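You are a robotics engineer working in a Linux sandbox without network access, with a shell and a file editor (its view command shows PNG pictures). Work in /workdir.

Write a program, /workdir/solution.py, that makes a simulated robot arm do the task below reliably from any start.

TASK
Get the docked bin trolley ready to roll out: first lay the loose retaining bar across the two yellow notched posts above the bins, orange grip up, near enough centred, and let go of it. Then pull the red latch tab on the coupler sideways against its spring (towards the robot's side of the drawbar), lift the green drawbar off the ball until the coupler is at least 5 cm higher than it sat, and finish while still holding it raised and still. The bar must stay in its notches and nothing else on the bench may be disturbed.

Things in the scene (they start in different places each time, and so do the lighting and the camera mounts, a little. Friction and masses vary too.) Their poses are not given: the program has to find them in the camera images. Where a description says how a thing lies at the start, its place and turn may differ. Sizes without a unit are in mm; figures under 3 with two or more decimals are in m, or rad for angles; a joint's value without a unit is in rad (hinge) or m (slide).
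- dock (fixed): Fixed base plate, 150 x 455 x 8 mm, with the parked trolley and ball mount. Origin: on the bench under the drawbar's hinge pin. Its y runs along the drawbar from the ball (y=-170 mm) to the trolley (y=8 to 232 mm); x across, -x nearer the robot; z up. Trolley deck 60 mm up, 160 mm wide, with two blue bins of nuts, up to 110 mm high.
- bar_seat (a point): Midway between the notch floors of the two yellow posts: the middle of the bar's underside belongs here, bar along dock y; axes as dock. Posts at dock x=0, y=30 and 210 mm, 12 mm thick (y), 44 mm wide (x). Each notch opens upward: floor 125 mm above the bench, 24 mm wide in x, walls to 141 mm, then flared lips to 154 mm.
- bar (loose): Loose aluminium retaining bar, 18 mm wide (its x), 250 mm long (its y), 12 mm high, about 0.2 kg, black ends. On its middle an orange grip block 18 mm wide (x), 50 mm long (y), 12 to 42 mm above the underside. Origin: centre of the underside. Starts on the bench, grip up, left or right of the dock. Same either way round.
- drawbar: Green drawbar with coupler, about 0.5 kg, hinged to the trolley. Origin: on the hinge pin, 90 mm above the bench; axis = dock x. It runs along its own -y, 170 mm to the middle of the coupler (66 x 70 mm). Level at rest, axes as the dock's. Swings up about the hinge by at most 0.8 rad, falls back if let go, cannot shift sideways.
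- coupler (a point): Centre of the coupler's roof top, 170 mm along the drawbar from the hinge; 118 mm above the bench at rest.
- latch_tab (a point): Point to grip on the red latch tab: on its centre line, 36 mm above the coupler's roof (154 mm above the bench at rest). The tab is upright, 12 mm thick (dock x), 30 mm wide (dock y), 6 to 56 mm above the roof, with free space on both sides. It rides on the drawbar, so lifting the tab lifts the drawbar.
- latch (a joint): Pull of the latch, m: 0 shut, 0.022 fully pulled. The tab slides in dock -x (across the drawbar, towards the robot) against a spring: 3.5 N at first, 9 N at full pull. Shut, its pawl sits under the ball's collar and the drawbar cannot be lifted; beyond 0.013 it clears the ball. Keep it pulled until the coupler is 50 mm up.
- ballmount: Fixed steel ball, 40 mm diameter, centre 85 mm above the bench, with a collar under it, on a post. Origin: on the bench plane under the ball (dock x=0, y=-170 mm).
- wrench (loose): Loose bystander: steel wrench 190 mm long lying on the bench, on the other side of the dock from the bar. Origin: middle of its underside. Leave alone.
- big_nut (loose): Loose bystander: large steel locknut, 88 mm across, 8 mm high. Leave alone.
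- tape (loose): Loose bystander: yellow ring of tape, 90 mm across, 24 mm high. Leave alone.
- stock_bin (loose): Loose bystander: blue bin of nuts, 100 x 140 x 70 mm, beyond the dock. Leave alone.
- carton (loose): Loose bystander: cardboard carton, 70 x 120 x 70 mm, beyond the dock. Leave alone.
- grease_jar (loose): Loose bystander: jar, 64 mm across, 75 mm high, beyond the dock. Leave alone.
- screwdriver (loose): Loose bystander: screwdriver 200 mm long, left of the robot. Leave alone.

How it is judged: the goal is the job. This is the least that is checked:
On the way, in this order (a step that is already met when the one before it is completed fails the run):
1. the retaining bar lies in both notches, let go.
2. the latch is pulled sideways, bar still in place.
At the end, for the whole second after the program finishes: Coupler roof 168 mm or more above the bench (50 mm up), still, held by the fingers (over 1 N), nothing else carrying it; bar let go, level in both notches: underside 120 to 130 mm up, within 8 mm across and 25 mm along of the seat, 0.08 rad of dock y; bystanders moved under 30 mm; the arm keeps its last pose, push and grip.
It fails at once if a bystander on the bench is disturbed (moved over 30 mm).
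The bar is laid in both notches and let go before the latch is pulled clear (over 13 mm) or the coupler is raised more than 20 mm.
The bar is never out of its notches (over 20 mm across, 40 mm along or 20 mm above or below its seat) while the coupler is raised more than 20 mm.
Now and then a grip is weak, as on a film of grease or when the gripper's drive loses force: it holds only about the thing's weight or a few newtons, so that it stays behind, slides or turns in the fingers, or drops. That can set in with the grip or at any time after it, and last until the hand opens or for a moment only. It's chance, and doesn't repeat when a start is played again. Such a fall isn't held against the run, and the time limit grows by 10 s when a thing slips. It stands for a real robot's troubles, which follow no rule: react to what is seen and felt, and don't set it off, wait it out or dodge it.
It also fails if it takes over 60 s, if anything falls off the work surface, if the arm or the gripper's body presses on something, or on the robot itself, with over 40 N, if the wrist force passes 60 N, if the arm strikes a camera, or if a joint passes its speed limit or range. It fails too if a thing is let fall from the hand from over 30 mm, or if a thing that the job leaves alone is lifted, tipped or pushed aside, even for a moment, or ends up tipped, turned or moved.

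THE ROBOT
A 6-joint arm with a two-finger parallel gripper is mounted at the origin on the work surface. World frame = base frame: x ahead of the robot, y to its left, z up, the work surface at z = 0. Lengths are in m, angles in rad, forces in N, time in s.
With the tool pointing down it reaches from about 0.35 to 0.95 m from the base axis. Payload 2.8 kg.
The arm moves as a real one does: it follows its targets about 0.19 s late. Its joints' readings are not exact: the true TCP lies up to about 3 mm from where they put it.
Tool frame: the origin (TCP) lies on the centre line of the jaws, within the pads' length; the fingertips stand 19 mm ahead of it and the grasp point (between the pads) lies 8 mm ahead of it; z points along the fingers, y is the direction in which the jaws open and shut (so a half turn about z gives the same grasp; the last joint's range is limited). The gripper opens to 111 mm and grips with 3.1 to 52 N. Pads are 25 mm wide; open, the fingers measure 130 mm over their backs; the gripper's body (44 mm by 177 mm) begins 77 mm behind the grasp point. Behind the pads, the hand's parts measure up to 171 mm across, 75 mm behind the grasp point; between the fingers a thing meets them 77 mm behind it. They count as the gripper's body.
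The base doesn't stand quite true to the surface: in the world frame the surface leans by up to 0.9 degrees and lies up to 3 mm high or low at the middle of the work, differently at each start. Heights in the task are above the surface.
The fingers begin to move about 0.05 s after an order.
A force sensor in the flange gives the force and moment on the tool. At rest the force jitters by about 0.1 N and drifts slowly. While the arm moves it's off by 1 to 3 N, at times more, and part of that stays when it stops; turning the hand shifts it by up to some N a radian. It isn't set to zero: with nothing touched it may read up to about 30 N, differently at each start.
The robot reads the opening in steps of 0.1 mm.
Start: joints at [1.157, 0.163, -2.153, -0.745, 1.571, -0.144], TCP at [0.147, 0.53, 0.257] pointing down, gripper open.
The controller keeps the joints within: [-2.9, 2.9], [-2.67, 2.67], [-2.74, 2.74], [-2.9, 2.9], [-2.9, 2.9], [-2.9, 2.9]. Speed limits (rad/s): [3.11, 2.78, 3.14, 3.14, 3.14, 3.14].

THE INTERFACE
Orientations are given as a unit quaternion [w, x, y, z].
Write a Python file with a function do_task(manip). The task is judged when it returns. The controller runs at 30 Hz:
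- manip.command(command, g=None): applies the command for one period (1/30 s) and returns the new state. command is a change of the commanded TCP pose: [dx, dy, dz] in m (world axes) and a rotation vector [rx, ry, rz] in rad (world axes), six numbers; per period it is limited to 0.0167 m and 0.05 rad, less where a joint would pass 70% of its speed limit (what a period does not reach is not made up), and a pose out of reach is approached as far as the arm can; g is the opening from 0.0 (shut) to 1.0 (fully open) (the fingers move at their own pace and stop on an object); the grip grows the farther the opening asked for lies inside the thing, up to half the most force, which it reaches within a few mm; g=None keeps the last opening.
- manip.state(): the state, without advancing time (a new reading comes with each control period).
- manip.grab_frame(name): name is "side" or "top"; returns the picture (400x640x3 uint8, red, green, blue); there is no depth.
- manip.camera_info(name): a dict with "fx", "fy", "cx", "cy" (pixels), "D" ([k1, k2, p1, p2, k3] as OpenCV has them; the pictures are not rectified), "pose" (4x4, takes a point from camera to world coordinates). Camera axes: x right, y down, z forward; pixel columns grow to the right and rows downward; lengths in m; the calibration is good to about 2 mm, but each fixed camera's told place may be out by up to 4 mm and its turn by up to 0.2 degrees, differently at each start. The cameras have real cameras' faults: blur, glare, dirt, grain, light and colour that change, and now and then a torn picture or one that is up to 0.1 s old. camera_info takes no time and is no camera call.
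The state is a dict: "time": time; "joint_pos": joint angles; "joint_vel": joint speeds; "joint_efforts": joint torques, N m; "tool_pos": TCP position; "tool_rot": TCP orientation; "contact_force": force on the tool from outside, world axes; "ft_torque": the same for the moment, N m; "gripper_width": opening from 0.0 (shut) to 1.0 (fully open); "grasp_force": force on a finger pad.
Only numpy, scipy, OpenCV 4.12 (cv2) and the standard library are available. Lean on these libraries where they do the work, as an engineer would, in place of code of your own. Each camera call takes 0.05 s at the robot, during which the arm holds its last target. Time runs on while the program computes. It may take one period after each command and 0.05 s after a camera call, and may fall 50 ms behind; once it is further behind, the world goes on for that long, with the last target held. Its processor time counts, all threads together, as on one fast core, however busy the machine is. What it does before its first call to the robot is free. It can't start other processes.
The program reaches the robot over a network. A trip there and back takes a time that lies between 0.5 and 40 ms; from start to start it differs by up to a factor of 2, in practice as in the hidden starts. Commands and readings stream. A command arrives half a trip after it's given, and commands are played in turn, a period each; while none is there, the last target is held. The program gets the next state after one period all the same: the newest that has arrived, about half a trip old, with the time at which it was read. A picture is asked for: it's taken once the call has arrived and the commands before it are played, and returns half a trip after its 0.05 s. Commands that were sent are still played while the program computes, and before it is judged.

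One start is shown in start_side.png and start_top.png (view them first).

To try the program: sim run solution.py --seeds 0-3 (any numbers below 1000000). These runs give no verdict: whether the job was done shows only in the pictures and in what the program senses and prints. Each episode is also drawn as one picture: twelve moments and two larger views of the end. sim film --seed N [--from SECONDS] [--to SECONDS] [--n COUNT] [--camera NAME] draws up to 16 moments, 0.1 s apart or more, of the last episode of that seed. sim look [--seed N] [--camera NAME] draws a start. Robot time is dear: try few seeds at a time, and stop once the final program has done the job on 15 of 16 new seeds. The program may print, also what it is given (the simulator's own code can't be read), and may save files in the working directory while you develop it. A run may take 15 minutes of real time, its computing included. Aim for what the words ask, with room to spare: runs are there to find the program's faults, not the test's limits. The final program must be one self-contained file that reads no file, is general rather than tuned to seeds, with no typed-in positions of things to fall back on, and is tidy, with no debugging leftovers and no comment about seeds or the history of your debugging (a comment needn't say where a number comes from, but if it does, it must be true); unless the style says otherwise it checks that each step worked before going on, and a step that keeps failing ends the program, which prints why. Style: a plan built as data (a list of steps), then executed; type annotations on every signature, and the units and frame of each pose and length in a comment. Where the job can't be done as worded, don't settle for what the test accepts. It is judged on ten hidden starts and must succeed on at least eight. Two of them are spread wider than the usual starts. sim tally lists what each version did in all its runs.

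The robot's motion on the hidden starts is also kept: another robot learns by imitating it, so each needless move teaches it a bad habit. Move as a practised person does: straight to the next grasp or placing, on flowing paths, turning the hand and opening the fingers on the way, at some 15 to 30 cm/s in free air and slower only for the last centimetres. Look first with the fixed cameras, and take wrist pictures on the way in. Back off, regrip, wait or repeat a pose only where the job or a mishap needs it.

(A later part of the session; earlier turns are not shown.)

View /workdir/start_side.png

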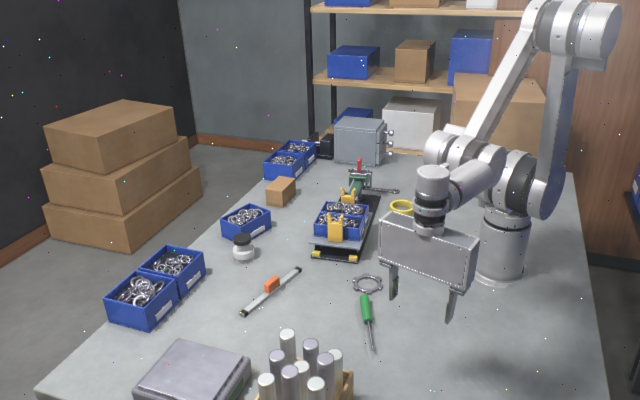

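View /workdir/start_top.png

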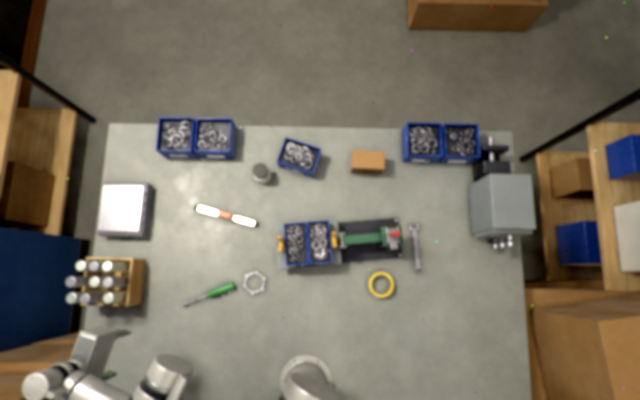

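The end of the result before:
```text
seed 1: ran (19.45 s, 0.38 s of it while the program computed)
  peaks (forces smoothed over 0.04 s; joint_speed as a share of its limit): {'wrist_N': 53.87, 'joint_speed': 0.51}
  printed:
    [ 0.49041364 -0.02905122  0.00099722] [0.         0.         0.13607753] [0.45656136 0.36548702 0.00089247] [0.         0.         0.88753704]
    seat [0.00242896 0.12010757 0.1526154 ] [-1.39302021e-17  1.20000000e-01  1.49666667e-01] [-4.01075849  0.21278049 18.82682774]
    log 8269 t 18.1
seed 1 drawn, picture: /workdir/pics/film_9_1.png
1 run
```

```bash
cd /workdir; python3 -c "import matplotlib" ; cat > pl.py <<'E'
import pickle,sys,numpy as np
from scipy.spatial.transform import Rotation as R
s0,L,F,I=pickle.load(open(f'logs/{sys.argv[1]}.pkl','rb'))
np.set_printoptions(precision=1,suppress=True,linewidth=200,floatmode='fixed')
t0,t1,n=float(sys.argv[2]),float(sys.argv[3]),int(sys.argv[4])
c=s0['tool_pos'].copy()
for i,(tag,cm,g,s) in enumerate(L):
    c=c+cm[:3]
    if t0<=s['time']<=t1 and i%n==0: print(f"{s['time']:.2f}",tag,'cmd',c*1e3,'err',(s['tool_pos']-c)*1e3,'F',s['contact_force']-s0['contact_force'],'T',((s['ft_torque']-s0['ft_torque'])*100).round(),f"g {g*111:.0f} w {s['gripper_width']*111:.1f} gf {s['grasp_force']:.1f} q6 {s['joint_pos'][5]:.2f}")
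E
python3 pl.py 8269 0 20 3
```

View /workdir/pics/film_9_1.png

```text
0.58 reach cmd [146.9 529.4 256.8] err [-0.5  0.3  0.0] F [-0.1  0.0 -0.1] T [-0.0 -1.0  0.0] g 55 w 111.0 gf 0.0 q6 -0.14
0.68 reach cmd [151.1 527.2 256.4] err [-4.7  2.5  0.4] F [ 0.3  0.3 -0.1] T [-0.0 -0.0 -0.0] g 55 w 105.2 gf 0.0 q6 -0.14
0.78 reach cmd [160.8 522.1 255.5] err [-13.4   7.3   1.3] F [-0.8  0.7 -0.3] T [0.0 4.0 1.0] g 55 w 93.7 gf 0.0 q6 -0.15
0.88 reach cmd [175.7 514.2 254.1] err [-21.7  13.3   3.0] F [-0.9  1.2 -0.1] T [3.0 3.0 1.0] g 55 w 81.4 gf 0.0 q6 -0.17
0.98 reach cmd [195.9 503.5 252.2] err [-30.1  18.4   4.5] F [-0.4  0.6  0.3] T [1.0 2.0 0.0] g 55 w 69.2 gf 0.0 q6 -0.20
1.08 reach cmd [220.2 490.7 250.0] err [-38.1  22.8   5.4] F [-1.0  0.8  0.6] T [ 2.0  3.0 -0.0] g 55 w 58.0 gf 0.0 q6 -0.26
1.18 reach cmd [244.8 477.6 247.7] err [-42.0  25.2   6.0] F [-1.1  0.9 -0.2] T [0.0 2.0 1.0] g 55 w 55.4 gf 0.0 q6 -0.35
1.28 reach cmd [269.4 464.6 245.4] err [-43.3  26.1   6.5] F [0.3 1.3 0.4] T [ 1.0 -0.0  2.0] g 55 w 55.0 gf 0.0 q6 -0.46
1.38 reach cmd [294.1 451.5 243.1] err [-43.6  26.6   8.2] F [1.3 1.7 0.4] T [ 0.0 -1.0  2.0] g 55 w 55.0 gf 0.0 q6 -0.59
1.48 reach cmd [318.7 438.5 240.8] err [-43.5  26.9  11.0] F [1.1 1.6 1.2] T [ 1.0 -2.0  2.0] g 55 w 55.0 gf 0.0 q6 -0.74
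1.58 reach cmd [343.3 425.5 238.5] err [-44.0  26.2  10.8] F [ 0.5  2.5 -0.6] T [-1.0 -3.0  2.0] g 55 w 55.0 gf 0.0 q6 -0.90
1.68 reach cmd [367.7 412.5 234.4] err [-45.8  24.1   9.6] F [ 0.2  1.8 -0.6] T [-2.0 -1.0  3.0] g 55 w 55.0 gf 0.0 q6 -1.06
1.78 reach cmd [391.3 400.0 226.2] err [-45.3  23.3  14.1] F [0.3 2.8 0.6] T [-0.0 -2.0  4.0] g 55 w 55.0 gf 0.0 q6 -1.22
1.88 reach cmd [412.1 389.0 213.7] err [-41.8  21.9  21.9] F [0.9 3.3 1.7] T [ 1.0 -5.0  2.0] g 55 w 55.0 gf 0.0 q6 -1.38
1.98 reach cmd [428.9 380.1 196.9] err [-36.0  19.0  29.8] F [1.2 2.7 1.0] T [-0.0 -5.0  4.0] g 55 w 55.0 gf 0.0 q6 -1.52
2.08 reach cmd [441.8 373.3 176.0] err [-29.0  15.4  37.5] F [2.1 4.3 0.4] T [-0.0 -6.0  4.0] g 55 w 55.0 gf 0.0 q6 -1.64
2.18 reach cmd [450.6 368.6 151.0] err [-21.6  11.7  45.2] F [1.8 3.8 0.1] T [-1.0 -6.0  5.0] g 55 w 55.0 gf 0.0 q6 -1.74
2.28 reach cmd [455.3 366.1 123.6] err [-12.9   8.5  52.2] F [2.0 3.9 1.3] T [ 0.0 -6.0  5.0] g 55 w 55.0 gf 0.0 q6 -1.82
2.38 reach cmd [456.6 365.5  96.5] err [-3.7  6.1 56.1] F [1.8 4.3 0.8] T [ 0.0 -7.0  4.0] g 55 w 55.0 gf 0.0 q6 -1.87
2.48 reach cmd [456.6 365.5  74.6] err [ 2.1  4.5 52.0] F [2.1 4.1 0.3] T [ 2.0 -6.0  4.0] g 55 w 55.0 gf 0.0 q6 -1.90
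2.58 reach cmd [456.6 365.5  58.6] err [ 3.2  3.1 41.8] F [ 1.8  4.5 -0.2] T [ 1.0 -5.0  4.0] g 55 w 55.0 gf 0.0 q6 -1.91
2.68 reach cmd [456.6 365.5  47.9] err [ 3.2  2.3 31.2] F [1.6 3.4 0.3] T [ 2.0 -5.0  4.0] g 55 w 55.0 gf 0.0 q6 -1.92
2.78 reach cmd [456.6 365.5  40.6] err [ 2.3  1.6 22.5] F [1.4 4.6 0.7] T [ 2.0 -5.0  3.0] g 55 w 55.0 gf 0.0 q6 -1.92
2.88 reach cmd [456.6 365.5  36.5] err [ 1.4  1.0 15.6] F [0.9 4.0 0.4] T [ 2.0 -5.0  4.0] g 55 w 55.0 gf 0.0 q6 -1.92
2.98 reach cmd [456.6 365.5  35.9] err [0.6 0.5 8.4] F [1.0 4.0 0.0] T [ 2.0 -4.0  4.0] g 55 w 55.0 gf 0.0 q6 -1.92
3.08 reach cmd [456.6 365.5  35.9] err [-0.2 -0.1  3.6] F [1.3 3.9 0.1] T [ 2.0 -5.0  4.0] g 55 w 55.0 gf 0.0 q6 -1.92
3.18 close cmd [456.6 365.5  35.9] err [-0.4 -0.1  2.0] F [1.6 4.3 0.3] T [ 3.0 -5.0  4.0] g 0 w 54.5 gf 0.0 q6 -1.92
3.28 close cmd [456.6 365.5  35.9] err [-0.3 -0.0  1.7] F [1.7 4.2 0.4] T [ 3.0 -5.0  4.0] g 0 w 45.5 gf 0.0 q6 -1.92
3.38 close cmd [456.6 365.5  35.9] err [-0.4 -0.1  1.3] F [1.4 4.0 0.3] T [ 3.0 -4.0  3.0] g 0 w 33.7 gf 0.0 q6 -1.92
3.48 close cmd [456.6 365.5  35.9] err [-0.2  0.1  1.0] F [1.6 3.3 0.5] T [-11.0  -2.0   3.0] g 0 w 21.4 gf 0.2 q6 -1.92
3.58 close cmd [456.6 365.5  35.9] err [0.2 0.4 1.0] F [0.9 4.1 2.2] T [-9.0 14.0  2.0] g 0 w 17.9 gf 25.9 q6 -1.92
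3.68 close cmd [456.6 365.5  35.9] err [0.3 0.5 1.0] F [1.1 3.9 3.1] T [-13.0  17.0   2.0] g 0 w 17.9 gf 25.9 q6 -1.92
3.78 close cmd [456.6 365.5  35.9] err [0.3 0.5 1.0] F [0.7 3.9 3.6] T [-15.0  19.0   2.0] g 0 w 17.9 gf 25.9 q6 -1.92
3.88 close cmd [456.6 365.5  35.9] err [0.4 0.6 1.0] F [0.8 3.8 4.3] T [-17.0  22.0   2.0] g 0 w 17.9 gf 25.9 q6 -1.92
3.98 carry cmd [456.6 365.5  37.3] err [ 0.4  0.6 -0.3] F [0.6 4.0 4.9] T [-17.0  24.0   2.0] g 0 w 17.9 gf 25.9 q6 -1.92
4.08 carry cmd [456.6 365.5  44.2] err [ 0.4  0.6 -7.3] F [0.5 3.8 4.9] T [-16.0  23.0   2.0] g 0 w 17.9 gf 25.9 q6 -1.92
4.18 carry cmd [456.6 365.5  57.1] err [  0.1   0.4 -19.5] F [ 1.4  3.9 -2.9] T [ 1.0 -2.0  3.0] g 0 w 17.9 gf 25.9 q6 -1.92
4.28 carry cmd [456.6 365.5  76.1] err [  0.3   0.5 -30.8] F [ 0.9  4.3 -3.7] T [ 1.0 -2.0  4.0] g 0 w 17.9 gf 25.9 q6 -1.92
4.38 carry cmd [456.6 365.5 101.0] err [  2.5   1.8 -38.8] F [ 1.4  4.6 -2.4] T [ 3.0 -6.0  4.0] g 0 w 17.9 gf 25.9 q6 -1.92
4.48 carry cmd [456.6 365.5 128.9] err [  3.4   2.3 -45.8] F [ 1.9  4.2 -2.5] T [ 2.0 -6.0  2.0] g 0 w 17.9 gf 25.9 q6 -1.92
4.58 carry cmd [456.6 364.5 156.8] err [  2.4   2.8 -49.6] F [ 1.6  3.6 -1.6] T [ 3.0 -7.0  4.0] g 0 w 17.9 gf 25.9 q6 -1.92
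4.68 carry cmd [457.0 358.6 183.6] err [ -0.3   6.9 -51.0] F [ 1.2  3.6 -3.3] T [ 2.0 -0.0  5.0] g 0 w 17.9 gf 25.9 q6 -1.92
4.78 carry cmd [457.7 347.1 205.4] err [ -0.6  15.4 -45.4] F [ 1.6  3.9 -2.7] T [ 5.0 -5.0  4.0] g 0 w 17.9 gf 25.9 q6 -1.91
4.88 carry cmd [458.8 329.7 221.9] err [ -0.9  25.5 -36.4] F [ 1.5  4.1 -1.7] T [ 8.0 -3.0  4.0] g 0 w 17.9 gf 25.9 q6 -1.89
4.98 carry cmd [460.3 306.4 232.7] err [ -0.5  36.5 -25.3] F [ 0.1  3.0 -1.2] T [5.0 2.0 4.0] g 0 w 17.9 gf 25.9 q6 -1.86
5.08 carry cmd [462.1 279.2 237.5] err [  2.0  46.6 -11.4] F [ 1.2  5.4 -0.9] T [ 9.0 -6.0  4.0] g 0 w 17.9 gf 25.9 q6 -1.82
5.18 carry cmd [463.8 251.3 238.0] err [ 1.8 50.9 -2.0] F [ 1.4  3.7 -0.6] T [ 4.0 -1.0  3.0] g 0 w 17.9 gf 25.9 q6 -1.78
5.28 carry cmd [465.6 223.4 238.0] err [ 1.7 52.3  2.5] F [ 0.9  2.7 -2.2] T [ 2.0 -2.0  3.0] g 0 w 17.9 gf 25.9 q6 -1.73
5.38 carry cmd [467.4 195.6 238.0] err [ 1.5 52.6  3.6] F [ 1.1  2.3 -2.6] T [ 2.0 -2.0  2.0] g 0 w 17.9 gf 25.9 q6 -1.68
5.48 carry cmd [469.2 167.7 238.0] err [ 0.9 52.3  3.1] F [ 1.2  3.0 -1.8] T [ 1.0 -2.0  2.0] g 0 w 17.9 gf 25.9 q6 -1.64
5.58 carry cmd [470.9 140.1 238.0] err [ 0.3 51.8  2.4] F [ 1.4  2.4 -2.2] T [ 1.0 -2.0  2.0] g 0 w 17.9 gf 25.9 q6 -1.62
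5.68 carry cmd [472.4 117.1 236.8] err [ 0.0 46.9  3.1] F [ 1.3  2.0 -2.3] T [-2.0 -2.0  2.0] g 0 w 17.9 gf 25.9 q6 -1.61
5.78 carry cmd [473.4 101.3 229.4] err [ 0.7 37.2 10.3] F [ 1.4  1.3 -2.1] T [-5.0 -2.0  1.0] g 0 w 17.9 gf 25.9 q6 -1.62
5.88 carry cmd [473.9  92.8 216.8] err [ 1.8 25.1 20.6] F [ 0.8  1.7 -1.8] T [-4.0 -2.0  2.0] g 0 w 17.9 gf 25.9 q6 -1.64
5.98 carry cmd [474.1  90.3 206.2] err [ 3.2 13.4 26.3] F [-0.3  0.3 -1.2] T [-6.0 -1.0  2.0] g 0 w 17.9 gf 25.9 q6 -1.66
6.08 carry cmd [474.1  89.8 198.9] err [ 3.4  5.9 23.3] F [ 1.7  0.8 -0.9] T [-3.0 -2.0  1.0] g 0 w 17.9 gf 25.9 q6 -1.67
6.18 carry cmd [474.1  89.8 194.0] err [ 3.1  2.4 17.6] F [ 0.9  1.2 -1.8] T [-2.0 -0.0  2.0] g 0 w 17.9 gf 25.9 q6 -1.68
6.28 seat cmd [474.1  89.8 190.0] err [ 2.8  1.1 13.9] F [ 0.8  1.5 -2.1] T [ 1.0 -2.0  3.0] g 0 w 17.9 gf 25.9 q6 -1.68
6.38 seat cmd [474.1  89.8 186.0] err [ 2.0  0.8 11.4] F [ 0.6  1.3 -1.6] T [ 1.0 -0.0  1.0] g 0 w 17.9 gf 25.9 q6 -1.68
6.48 seat cmd [474.1  89.8 182.0] err [ 1.3  0.7 10.0] F [ 1.8  1.1 -2.0] T [ 1.0 -2.0  0.0] g 0 w 17.9 gf 25.9 q6 -1.68
6.58 seat cmd [474.1  89.8 178.0] err [0.9 0.6 9.1] F [ 1.1  1.5 -1.3] T [ 2.0 -1.0  2.0] g 0 w 17.9 gf 25.9 q6 -1.68
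6.68 seat cmd [474.1  89.8 174.0] err [0.6 0.5 8.5] F [ 0.6  1.2 -1.5] T [ 2.0 -1.0  2.0] g 0 w 17.9 gf 25.9 q6 -1.68
6.78 seat cmd [474.1  89.8 170.0] err [0.4 0.5 8.2] F [ 0.9  1.5 -1.5] T [ 1.0 -2.0  1.0] g 0 w 17.9 gf 25.9 q6 -1.68
6.88 seat cmd [474.1  89.8 169.0] err [0.3 0.4 5.0] F [ 1.4  1.7 -1.8] T [ 2.0 -2.0  1.0] g 0 w 17.9 gf 25.9 q6 -1.68
6.98 seat cmd [474.1  89.8 168.0] err [-0.0  0.4  2.8] F [ 1.5  1.4 -1.6] T [ 2.0 -2.0  0.0] g 0 w 17.9 gf 25.9 q6 -1.68
7.08 seat cmd [474.1  89.8 167.0] err [0.1 0.4 2.4] F [ 1.3  1.0 -1.2] T [ 1.0 -2.0  1.0] g 0 w 17.9 gf 25.9 q6 -1.68
7.18 seat cmd [474.1  89.8 166.0] err [0.3 0.4 2.8] F [ 0.7  1.1 -1.7] T [ 1.0 -2.0  2.0] g 0 w 17.9 gf 25.9 q6 -1.68
7.28 seat cmd [474.1  89.8 165.0] err [0.3 0.4 2.9] F [ 1.0  1.0 -1.5] T [ 2.0 -1.0  2.0] g 0 w 17.9 gf 25.9 q6 -1.68
7.38 seat cmd [474.1  89.8 164.0] err [0.3 0.4 2.7] F [ 0.8  0.9 -1.1] T [ 1.0 -2.0  1.0] g 0 w 17.9 gf 25.9 q6 -1.68
7.48 seat cmd [474.1  89.8 163.0] err [0.2 0.4 2.5] F [ 0.6  1.4 -1.3] T [ 2.0 -2.0  3.0] g 0 w 17.9 gf 25.9 q6 -1.68
7.58 seat cmd [474.1  89.8 162.0] err [0.2 0.4 2.4] F [ 0.7  1.2 -1.2] T [ 1.0 -1.0  2.0] g 0 w 17.9 gf 25.9 q6 -1.68
7.68 seat cmd [474.1  89.8 161.0] err [0.2 0.4 2.4] F [ 1.3  1.0 -1.2] T [ 1.0 -3.0  1.0] g 0 w 17.9 gf 25.9 q6 -1.68
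7.78 seat cmd [474.1  89.8 160.0] err [0.2 0.4 2.4] F [ 1.2  1.2 -0.3] T [-3.0 -1.0  1.0] g 0 w 17.9 gf 25.9 q6 -1.68
7.88 seat cmd [474.1  89.8 159.0] err [0.6 0.4 2.8] F [0.6 1.4 2.6] T [-30.0  10.0  -6.0] g 0 w 17.9 gf 26.0 q6 -1.68
7.98 seat cmd [474.1  89.8 158.7] err [1.4 0.4 3.0] F [-1.4  0.8 12.9] T [-34.0  64.0  -2.0] g 0 w 17.9 gf 26.0 q6 -1.68
8.08 seat cmd [474.1  89.8 158.7] err [2.0 0.4 2.9] F [-2.6  1.2 17.4] T [-31.0  88.0  -1.0] g 0 w 17.9 gf 26.0 q6 -1.68
8.18 seat cmd [474.1  89.8 158.7] err [2.2 0.4 3.0] F [-2.4  1.3 17.8] T [-30.0  90.0  -1.0] g 0 w 17.9 gf 26.0 q6 -1.68
8.28 seat cmd [474.1  89.8 158.7] err [2.3 0.4 2.9] F [-3.2  1.4 17.9] T [-30.0  99.0  -1.0] g 0 w 17.9 gf 26.0 q6 -1.68
8.38 seat cmd [474.1  89.8 158.7] err [2.3 0.4 2.9] F [-3.0  1.4 17.9] T [-30.0  96.0  -1.0] g 0 w 17.9 gf 26.0 q6 -1.68
8.48 seat cmd [474.1  89.8 158.7] err [2.3 0.4 3.0] F [-2.5  1.3 17.1] T [-30.0  86.0  -2.0] g 0 w 17.9 gf 26.0 q6 -1.68
8.58 open cmd [474.1  89.8 158.7] err [2.2 0.4 2.8] F [2.4 1.8 1.3] T [  5.0 -21.0   1.0] g 50 w 18.4 gf 0.4 q6 -1.68
8.68 open cmd [474.1  89.8 158.7] err [1.2 0.4 1.7] F [1.0 1.3 0.4] T [ 0.0 -1.0  2.0] g 50 w 27.3 gf 0.0 q6 -1.68
8.78 open cmd [474.1  89.8 158.7] err [0.9 0.4 1.3] F [1.0 1.6 0.4] T [-0.0 -2.0  1.0] g 50 w 39.3 gf 0.0 q6 -1.68
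8.88 open cmd [474.1  89.8 158.7] err [0.9 0.4 1.3] F [0.9 1.5 0.6] T [ 0.0 -2.0  1.0] g 50 w 48.4 gf 0.0 q6 -1.68
8.98 open cmd [474.1  89.8 158.7] err [0.9 0.4 1.3] F [0.9 1.7 0.5] T [ 0.0 -2.0  1.0] g 50 w 49.8 gf 0.0 q6 -1.68
9.08 totab cmd [474.1  89.8 160.0] err [ 0.9  0.4 -0.1] F [1.0 1.5 0.5] T [ 0.0 -2.0  2.0] g 50 w 50.0 gf 0.0 q6 -1.68
9.18 totab cmd [474.1  89.8 167.0] err [-0.2  0.4 -8.3] F [1.7 1.5 0.8] T [ 1.0 -4.0  1.0] g 50 w 50.0 gf 0.0 q6 -1.68
9.28 totab cmd [474.1  89.8 180.0] err [ -3.5   0.3 -22.4] F [ 1.6  2.1 -0.7] T [ 0.0 -5.0  1.0] g 50 w 50.0 gf 0.0 q6 -1.68
9.38 totab cmd [474.3  89.0 198.8] err [ -6.1   1.1 -34.9] F [ 0.3  1.2 -1.5] T [-2.0 -2.0  2.0] g 50 w 50.0 gf 0.0 q6 -1.68
9.48 totab cmd [475.2  82.2 215.4] err [ -6.2   7.5 -36.9] F [ 1.2  1.7 -1.1] T [ 1.0 -4.0  1.0] g 50 w 50.0 gf 0.0 q6 -1.69
9.58 totab cmd [477.0  69.1 225.0] err [ -6.2  17.2 -28.7] F [0.5 2.9 0.5] T [ 3.0 -4.0  2.0] g 50 w 50.0 gf 0.0 q6 -1.69
9.68 totab cmd [479.8  48.5 228.0] err [ -7.0  29.4 -16.7] F [1.4 2.0 0.4] T [ 4.0 -2.0  1.0] g 50 w 50.0 gf 0.0 q6 -1.71
9.78 totab cmd [483.4  22.1 228.0] err [-8.3 41.2 -7.9] F [0.8 1.6 0.8] T [ 4.0 -2.0  2.0] g 50 w 50.0 gf 0.0 q6 -1.75
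9.88 totab cmd [487.2  -5.6 228.0] err [-9.2 48.0 -5.0] F [1.2 2.0 0.3] T [ 3.0 -3.0  2.0] g 50 w 50.0 gf 0.0 q6 -1.79
9.98 totab cmd [491.0 -33.3 228.0] err [-9.6 50.8 -3.4] F [ 1.2  2.4 -0.7] T [-0.0 -2.0  2.0] g 50 w 50.0 gf 0.0 q6 -1.84
10.08 totab cmd [494.8 -61.1 228.0] err [-9.2 51.8 -0.7] F [2.3 1.7 0.3] T [ 0.0 -3.0  1.0] g 50 w 50.0 gf 0.0 q6 -1.89
10.18 totab cmd [498.6 -88.8 228.0] err [-9.0 52.3  0.2] F [1.3 2.5 1.0] T [-0.0 -3.0  1.0] g 50 w 50.0 gf 0.0 q6 -1.95
10.28 totab cmd [ 502.4 -116.5  228.0] err [-9.0 52.6  0.1] F [1.9 1.3 0.3] T [ 0.0 -2.0  2.0] g 50 w 50.0 gf 0.0 q6 -2.00
10.38 totab cmd [ 506.2 -144.1  228.0] err [-8.9 52.8 -0.1] F [1.2 1.8 0.2] T [ 0.0 -2.0  2.0] g 50 w 50.0 gf 0.0 q6 -2.05
10.48 totab cmd [ 509.4 -167.8  227.3] err [-8.4 49.1  0.7] F [1.9 1.4 0.7] T [ 0.0 -3.0  2.0] g 50 w 50.0 gf 0.0 q6 -2.10
10.58 totab cmd [ 511.7 -184.5  220.6] err [-7.1 40.0  7.0] F [ 1.5  2.0 -0.1] T [-4.0 -3.0  1.0] g 50 w 50.0 gf 0.0 q6 -2.14
10.68 totab cmd [ 513.0 -194.2  207.6] err [-6.7 28.9 15.8] F [0.6 0.5 0.7] T [-4.0 -3.0  2.0] g 50 w 50.0 gf 0.0 q6 -2.17
10.78 totab cmd [ 513.5 -197.4  190.4] err [-5.5 17.1 24.5] F [1.8 2.2 0.7] T [-5.0 -4.0  0.0] g 50 w 50.0 gf 0.0 q6 -2.19
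10.88 totab cmd [ 513.5 -197.5  178.1] err [-3.2  7.7 24.5] F [ 1.3  0.8 -0.0] T [-3.0 -2.0  1.0] g 50 w 50.0 gf 0.0 q6 -2.21
10.98 totab cmd [ 513.5 -197.5  169.8] err [-0.4  2.6 20.6] F [1.5 1.0 1.0] T [-3.0 -6.0  2.0] g 50 w 50.0 gf 0.0 q6 -2.21
11.08 totab cmd [ 513.5 -197.5  164.4] err [-0.5  1.4 14.3] F [0.3 1.4 0.8] T [-0.0 -3.0  1.0] g 50 w 50.0 gf 0.0 q6 -2.22
11.18 totab cmd [ 513.5 -197.5  163.0] err [-0.3  0.9  7.9] F [1.1 1.5 0.6] T [ 0.0 -3.0  1.0] g 50 w 50.0 gf 0.0 q6 -2.22
11.28 totab cmd [ 513.5 -197.5  163.0] err [-0.1  0.7  3.5] F [1.2 0.9 0.1] T [-0.0 -2.0  2.0] g 50 w 50.0 gf 0.0 q6 -2.22
11.38 totab cmd [ 513.5 -197.5  163.0] err [0.1 0.6 1.9] F [1.7 1.4 0.5] T [ 1.0 -3.0  1.0] g 50 w 50.0 gf 0.0 q6 -2.22
11.48 close2 cmd [ 513.5 -197.5  163.0] err [0.3 0.4 1.9] F [1.4 1.1 0.6] T [ 0.0 -2.0  2.0] g 30 w 50.0 gf 0.0 q6 -2.22
11.58 close2 cmd [ 513.5 -197.5  163.0] err [0.4 0.4 1.7] F [1.7 1.3 0.5] T [ 1.0 -3.0  1.0] g 27 w 44.2 gf 0.0 q6 -2.22
11.68 close2 cmd [ 513.5 -197.5  163.0] err [0.3 0.4 1.4] F [1.3 0.8 0.1] T [ 0.0 -3.0  1.0] g 24 w 32.7 gf 0.0 q6 -2.22
11.78 close2 cmd [ 513.5 -197.5  163.0] err [0.3 0.4 1.0] F [ 1.3  1.1 -0.1] T [-0.0 -3.0  1.0] g 21 w 24.0 gf 0.0 q6 -2.22
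11.88 close2 cmd [ 513.5 -197.5  163.0] err [0.2 0.4 0.8] F [1.2 1.1 0.0] T [-0.0 -3.0  1.0] g 18 w 20.2 gf 0.0 q6 -2.22
11.98 close2 cmd [ 513.5 -197.5  163.0] err [0.2 0.4 0.7] F [1.4 0.9 0.0] T [-1.0 -3.0  1.0] g 14 w 16.9 gf 0.0 q6 -2.22
12.08 close2 cmd [ 513.5 -197.5  163.0] err [0.2 0.4 0.7] F [1.3 0.7 0.1] T [-1.0 -2.0  2.0] g 11 w 13.9 gf 0.0 q6 -2.22
12.18 close2 cmd [ 513.5 -197.5  163.0] err [0.3 0.4 0.7] F [ 4.7  1.6 -0.7] T [  8.0 -40.0  -1.0] g 8 w 11.9 gf 26.0 q6 -2.22
12.28 close2 cmd [ 513.5 -197.5  163.0] err [0.3 0.4 0.7] F [4.6 1.8 0.2] T [ 13.0 -31.0  -1.0] g 5 w 11.9 gf 26.0 q6 -2.22
12.38 close2 cmd [ 513.5 -197.5  163.0] err [0.3 0.4 0.7] F [4.4 1.7 0.2] T [ 12.0 -31.0  -1.0] g 2 w 11.9 gf 26.0 q6 -2.22
12.48 close2 cmd [ 513.5 -197.5  163.0] err [0.3 0.4 0.7] F [4.3 1.7 0.4] T [ 13.0 -32.0  -1.0] g 0 w 11.9 gf 26.0 q6 -2.22
12.58 close2 cmd [ 513.5 -197.5  163.0] err [0.3 0.4 0.7] F [4.5 1.9 0.1] T [ 13.0 -32.0  -0.0] g 0 w 11.9 gf 26.0 q6 -2.22
12.68 close2 cmd [ 513.5 -197.5  163.0] err [0.3 0.4 0.7] F [4.5 1.8 0.3] T [ 12.0 -31.0  -1.0] g 0 w 11.9 gf 26.0 q6 -2.22
12.78 pull cmd [ 513.1 -197.5  163.0] err [0.7 0.5 0.7] F [4.4 2.0 0.3] T [ 13.0 -31.0  -1.0] g 0 w 11.9 gf 26.0 q6 -2.22
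12.88 pull cmd [ 511.9 -197.7  163.0] err [1.9 0.6 0.7] F [4.5 1.8 0.4] T [ 13.0 -31.0  -1.0] g 0 w 11.9 gf 26.0 q6 -2.22
12.98 pull cmd [ 510.7 -197.9  163.0] err [2.7 0.7 0.6] F [5.4 3.1 6.6] T [ 44.0 -43.0  -4.0] g 0 w 11.9 gf 26.0 q6 -2.22
13.08 pull cmd [ 509.5 -198.0  163.0] err [3.4 0.7 0.5] F [ 4.5  9.2 16.1] T [158.0 -29.0  -5.0] g 0 w 11.9 gf 26.0 q6 -2.22
13.18 pull cmd [ 508.3 -198.2  163.0] err [4.2 0.8 0.5] F [ 4.5 10.9 22.6] T [193.0 -27.0  -7.0] g 0 w 11.9 gf 26.0 q6 -2.22
13.28 pull cmd [ 507.1 -198.3  163.0] err [5.0 0.9 0.4] F [ 4.7 13.6 29.7] T [237.0 -23.0  -8.0] g 0 w 12.0 gf 26.1 q6 -2.22
13.38 pull cmd [ 505.9 -198.5  163.0] err [5.3 1.0 0.4] F [ 4.9 13.4 29.3] T [233.0 -27.0  -9.0] g 0 w 12.0 gf 26.1 q6 -2.22
13.48 pull cmd [ 504.8 -198.7  163.0] err [5.2 1.0 0.5] F [ 5.3 12.7 28.1] T [222.0 -35.0  -9.0] g 0 w 12.0 gf 26.1 q6 -2.23
13.58 pull cmd [ 503.6 -198.8  163.0] err [5.2 1.0 0.5] F [ 5.2 12.9 27.9] T [227.0 -40.0  -8.0] g 0 w 12.0 gf 26.1 q6 -2.23
13.68 pull cmd [ 502.4 -199.0  163.0] err [5.3 1.0 0.5] F [ 6.1 13.3 27.6] T [231.0 -45.0 -10.0] g 0 w 12.0 gf 26.1 q6 -2.23
13.78 pull cmd [ 501.2 -199.2  163.0] err [5.3 1.0 0.5] F [ 6.2 13.5 27.2] T [232.0 -50.0  -8.0] g 0 w 12.0 gf 26.1 q6 -2.23
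13.88 pull cmd [ 500.0 -199.3  163.0] err [5.3 1.0 0.5] F [ 6.6 13.6 27.2] T [234.0 -56.0  -8.0] g 0 w 12.0 gf 26.1 q6 -2.23
13.98 pull cmd [ 498.8 -199.5  163.0] err [5.3 1.0 0.5] F [ 6.6 13.9 27.5] T [237.0 -62.0  -9.0] g 0 w 12.0 gf 26.1 q6 -2.23
14.08 pull cmd [ 497.6 -199.7  163.0] err [5.4 1.0 0.6] F [ 7.1 14.0 27.6] T [240.0 -67.0  -9.0] g 0 w 12.0 gf 26.1 q6 -2.23
14.18 pull cmd [ 496.4 -199.8  163.0] err [5.4 1.0 0.6] F [ 7.9 13.7 27.7] T [243.0 -72.0 -10.0] g 0 w 12.0 gf 26.1 q6 -2.23
14.28 pull cmd [ 495.2 -200.0  163.0] err [5.4 1.0 0.6] F [ 7.4 13.1 26.8] T [223.0 -81.0  -8.0] g 0 w 12.0 gf 26.1 q6 -2.24
14.38 pull cmd [ 494.1 -200.1  163.0] err [5.5 1.0 0.6] F [ 7.3 13.6 27.1] T [241.0 -84.0  -8.0] g 0 w 12.0 gf 26.1 q6 -2.24
14.48 pull cmd [ 492.9 -200.3  163.0] err [5.5 1.0 0.6] F [ 7.5 14.0 26.5] T [240.0 -89.0  -8.0] g 0 w 12.0 gf 26.1 q6 -2.24
14.58 pull cmd [ 491.7 -200.5  163.0] err [5.5 1.0 0.7] F [ 8.1 14.3 26.7] T [244.0 -95.0  -9.0] g 0 w 12.0 gf 26.1 q6 -2.24
14.68 pull cmd [ 490.5 -200.6  163.0] err [5.6 1.1 0.7] F [ 8.8 13.5 26.3] T [ 231.0 -102.0   -9.0] g 0 w 12.0 gf 26.1 q6 -2.24
14.78 pull cmd [ 489.3 -200.8  163.0] err [5.6 1.1 0.7] F [ 9.1 13.6 26.8] T [ 242.0 -107.0   -8.0] g 0 w 12.0 gf 26.1 q6 -2.24
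14.88 pull cmd [ 488.1 -201.0  163.0] err [5.6 1.1 0.7] F [ 9.4 14.2 26.6] T [ 242.0 -112.0   -9.0] g 0 w 12.0 gf 26.1 q6 -2.24
14.98 pull cmd [ 486.9 -201.1  163.0] err [5.7 1.1 0.7] F [ 9.6 14.0 26.7] T [ 245.0 -118.0   -9.0] g 0 w 12.0 gf 26.1 q6 -2.25
15.08 pull cmd [ 486.1 -201.2  163.0] err [5.6 1.2 0.8] F [20.0  9.2 16.0] T [ 158.0 -325.0   -6.0] g 0 w 12.0 gf 26.0 q6 -2.25
15.18 pull cmd [ 486.1 -201.2  163.0] err [5.4 1.1 0.9] F [30.6  6.9  7.0] T [ 109.0 -536.0   -2.0] g 0 w 12.0 gf 26.0 q6 -2.25
15.28 pull cmd [ 486.1 -201.2  163.0] err [5.3 1.1 1.0] F [33.2  6.5  5.3] T [ 101.0 -589.0   -2.0] g 0 w 12.0 gf 26.0 q6 -2.25
15.38 pull cmd [ 486.1 -201.2  163.0] err [5.3 1.2 1.0] F [35.0  6.0  4.3] T [  90.0 -618.0   -2.0] g 0 w 12.0 gf 26.0 q6 -2.25
15.48 pull cmd [ 486.1 -201.2  163.0] err [5.3 1.2 1.0] F [35.4  5.9  3.8] T [  87.0 -627.0   -2.0] g 0 w 12.0 gf 26.0 q6 -2.25
15.58 pull cmd [ 486.1 -201.2  163.0] err [5.3 1.1 1.0] F [35.3  5.6  3.7] T [  87.0 -630.0   -3.0] g 0 w 12.0 gf 26.0 q6 -2.25
15.68 lift cmd [ 486.1 -201.2  163.0] err [5.3 1.2 1.0] F [35.5  6.0  3.6] T [  85.0 -633.0   -3.0] g 0 w 12.0 gf 26.0 q6 -2.25
15.78 lift cmd [ 486.1 -200.8  163.9] err [5.3 0.8 0.0] F [35.8  5.6  2.6] T [  80.0 -641.0   -3.0] g 0 w 12.0 gf 26.0 q6 -2.25
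15.88 lift cmd [ 485.9 -199.7  166.6] err [ 5.4 -0.3 -2.4] F [41.1  3.1 -4.5] T [  29.0 -744.0   -2.0] g 0 w 12.0 gf 26.0 q6 -2.25
15.98 lift cmd [ 485.7 -197.8  170.7] err [ 5.4 -1.9 -5.4] F [46.4  9.6 -7.7] T [ 152.0 -846.0   13.0] g 0 w 12.0 gf 26.1 q6 -2.25
16.08 lift cmd [ 485.3 -195.3  175.8] err [ 5.5 -3.3 -8.0] F [51.5 13.6 -9.8] T [ 241.0 -941.0   34.0] g 0 w 12.1 gf 26.1 q6 -2.24
16.18 lift cmd [ 484.9 -192.1  181.7] err [ 5.6 -4.5 -9.9] F [51.2 15.0 -9.9] T [ 248.0 -948.0   60.0] g 0 w 12.1 gf 26.1 q6 -2.23
16.28 lift cmd [ 484.4 -188.4  188.1] err [  5.8  -5.6 -11.2] F [ 52.1  14.7 -10.6] T [ 251.0 -946.0   91.0] g 0 w 12.3 gf 26.1 q6 -2.22
16.38 lift cmd [ 483.8 -184.1  194.7] err [  5.8  -6.6 -12.0] F [ 52.1  14.1 -10.6] T [ 253.0 -942.0  128.0] g 0 w 12.7 gf 26.1 q6 -2.20
16.48 lift cmd [ 483.2 -179.6  201.1] err [  5.8  -7.3 -12.3] F [ 51.6  13.7 -11.3] T [ 257.0 -936.0  168.0] g 0 w 13.0 gf 26.1 q6 -2.18
16.58 lift cmd [ 482.5 -174.9  207.2] err [  5.8  -7.8 -12.2] F [ 52.0  13.9 -11.2] T [ 260.0 -930.0  208.0] g 0 w 13.3 gf 26.1 q6 -2.17
16.68 lift cmd [ 481.9 -170.3  212.7] err [  5.7  -7.9 -11.6] F [ 52.1  13.4 -10.9] T [ 264.0 -921.0  250.0] g 0 w 13.6 gf 26.1 q6 -2.15
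16.78 lift cmd [ 481.3 -166.0  217.5] err [  5.6  -7.6 -10.7] F [ 52.0  13.1 -12.0] T [ 263.0 -911.0  289.0] g 0 w 14.0 gf 26.1 q6 -2.13
16.88 lift cmd [ 480.8 -162.3  221.4] err [ 5.4 -6.8 -9.5] F [ 52.3  12.9 -12.1] T [ 264.0 -899.0  326.0] g 0 w 14.2 gf 26.1 q6 -2.11
16.98 lift cmd [ 480.4 -159.5  224.2] err [ 5.2 -5.6 -7.9] F [ 51.5  12.6 -11.5] T [ 264.0 -888.0  358.0] g 0 w 14.5 gf 26.1 q6 -2.10
17.08 lift cmd [ 480.2 -157.8  225.7] err [ 4.9 -3.8 -6.0] F [ 52.1  12.6 -12.7] T [ 262.0 -879.0  383.0] g 0 w 14.6 gf 26.1 q6 -2.08
17.18 lift cmd [ 480.1 -157.5  226.1] err [ 4.6 -1.6 -3.9] F [ 52.0  13.4 -12.1] T [ 264.0 -872.0  401.0] g 0 w 14.7 gf 26.1 q6 -2.08
17.28 lift cmd [ 480.1 -157.5  226.1] err [ 4.4 -0.1 -2.6] F [ 52.5  12.6 -12.0] T [ 266.0 -868.0  409.0] g 0 w 14.7 gf 26.1 q6 -2.07
17.38 lift cmd [ 480.1 -157.5  226.1] err [ 4.3  0.4 -2.1] F [ 52.4  13.0 -13.1] T [ 271.0 -865.0  414.0] g 0 w 14.8 gf 26.1 q6 -2.07
17.48 lift cmd [ 480.1 -157.5  226.1] err [ 4.2  0.5 -1.9] F [ 52.4  13.0 -12.8] T [ 276.0 -864.0  416.0] g 0 w 14.9 gf 26.1 q6 -2.07
17.58 lift cmd [ 480.1 -157.5  226.1] err [ 4.1  0.6 -1.9] F [ 52.6  12.9 -12.8] T [ 278.0 -864.0  417.0] g 0 w 15.0 gf 26.1 q6 -2.07
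17.68 lift cmd [ 480.1 -157.5  226.1] err [ 4.1  0.6 -1.9] F [ 52.0  13.0 -13.0] T [ 279.0 -863.0  418.0] g 0 w 15.0 gf 26.1 q6 -2.07
17.78 lift cmd [ 480.1 -157.5  226.1] err [ 4.1  0.6 -1.9] F [ 52.5  13.3 -12.8] T [ 280.0 -864.0  418.0] g 0 w 15.0 gf 26.1 q6 -2.07
Traceback (most recent call last):
  File "<string>", line 1, in <module>
    import matplotlib
ModuleNotFoundError: No module named 'matplotlib'
```

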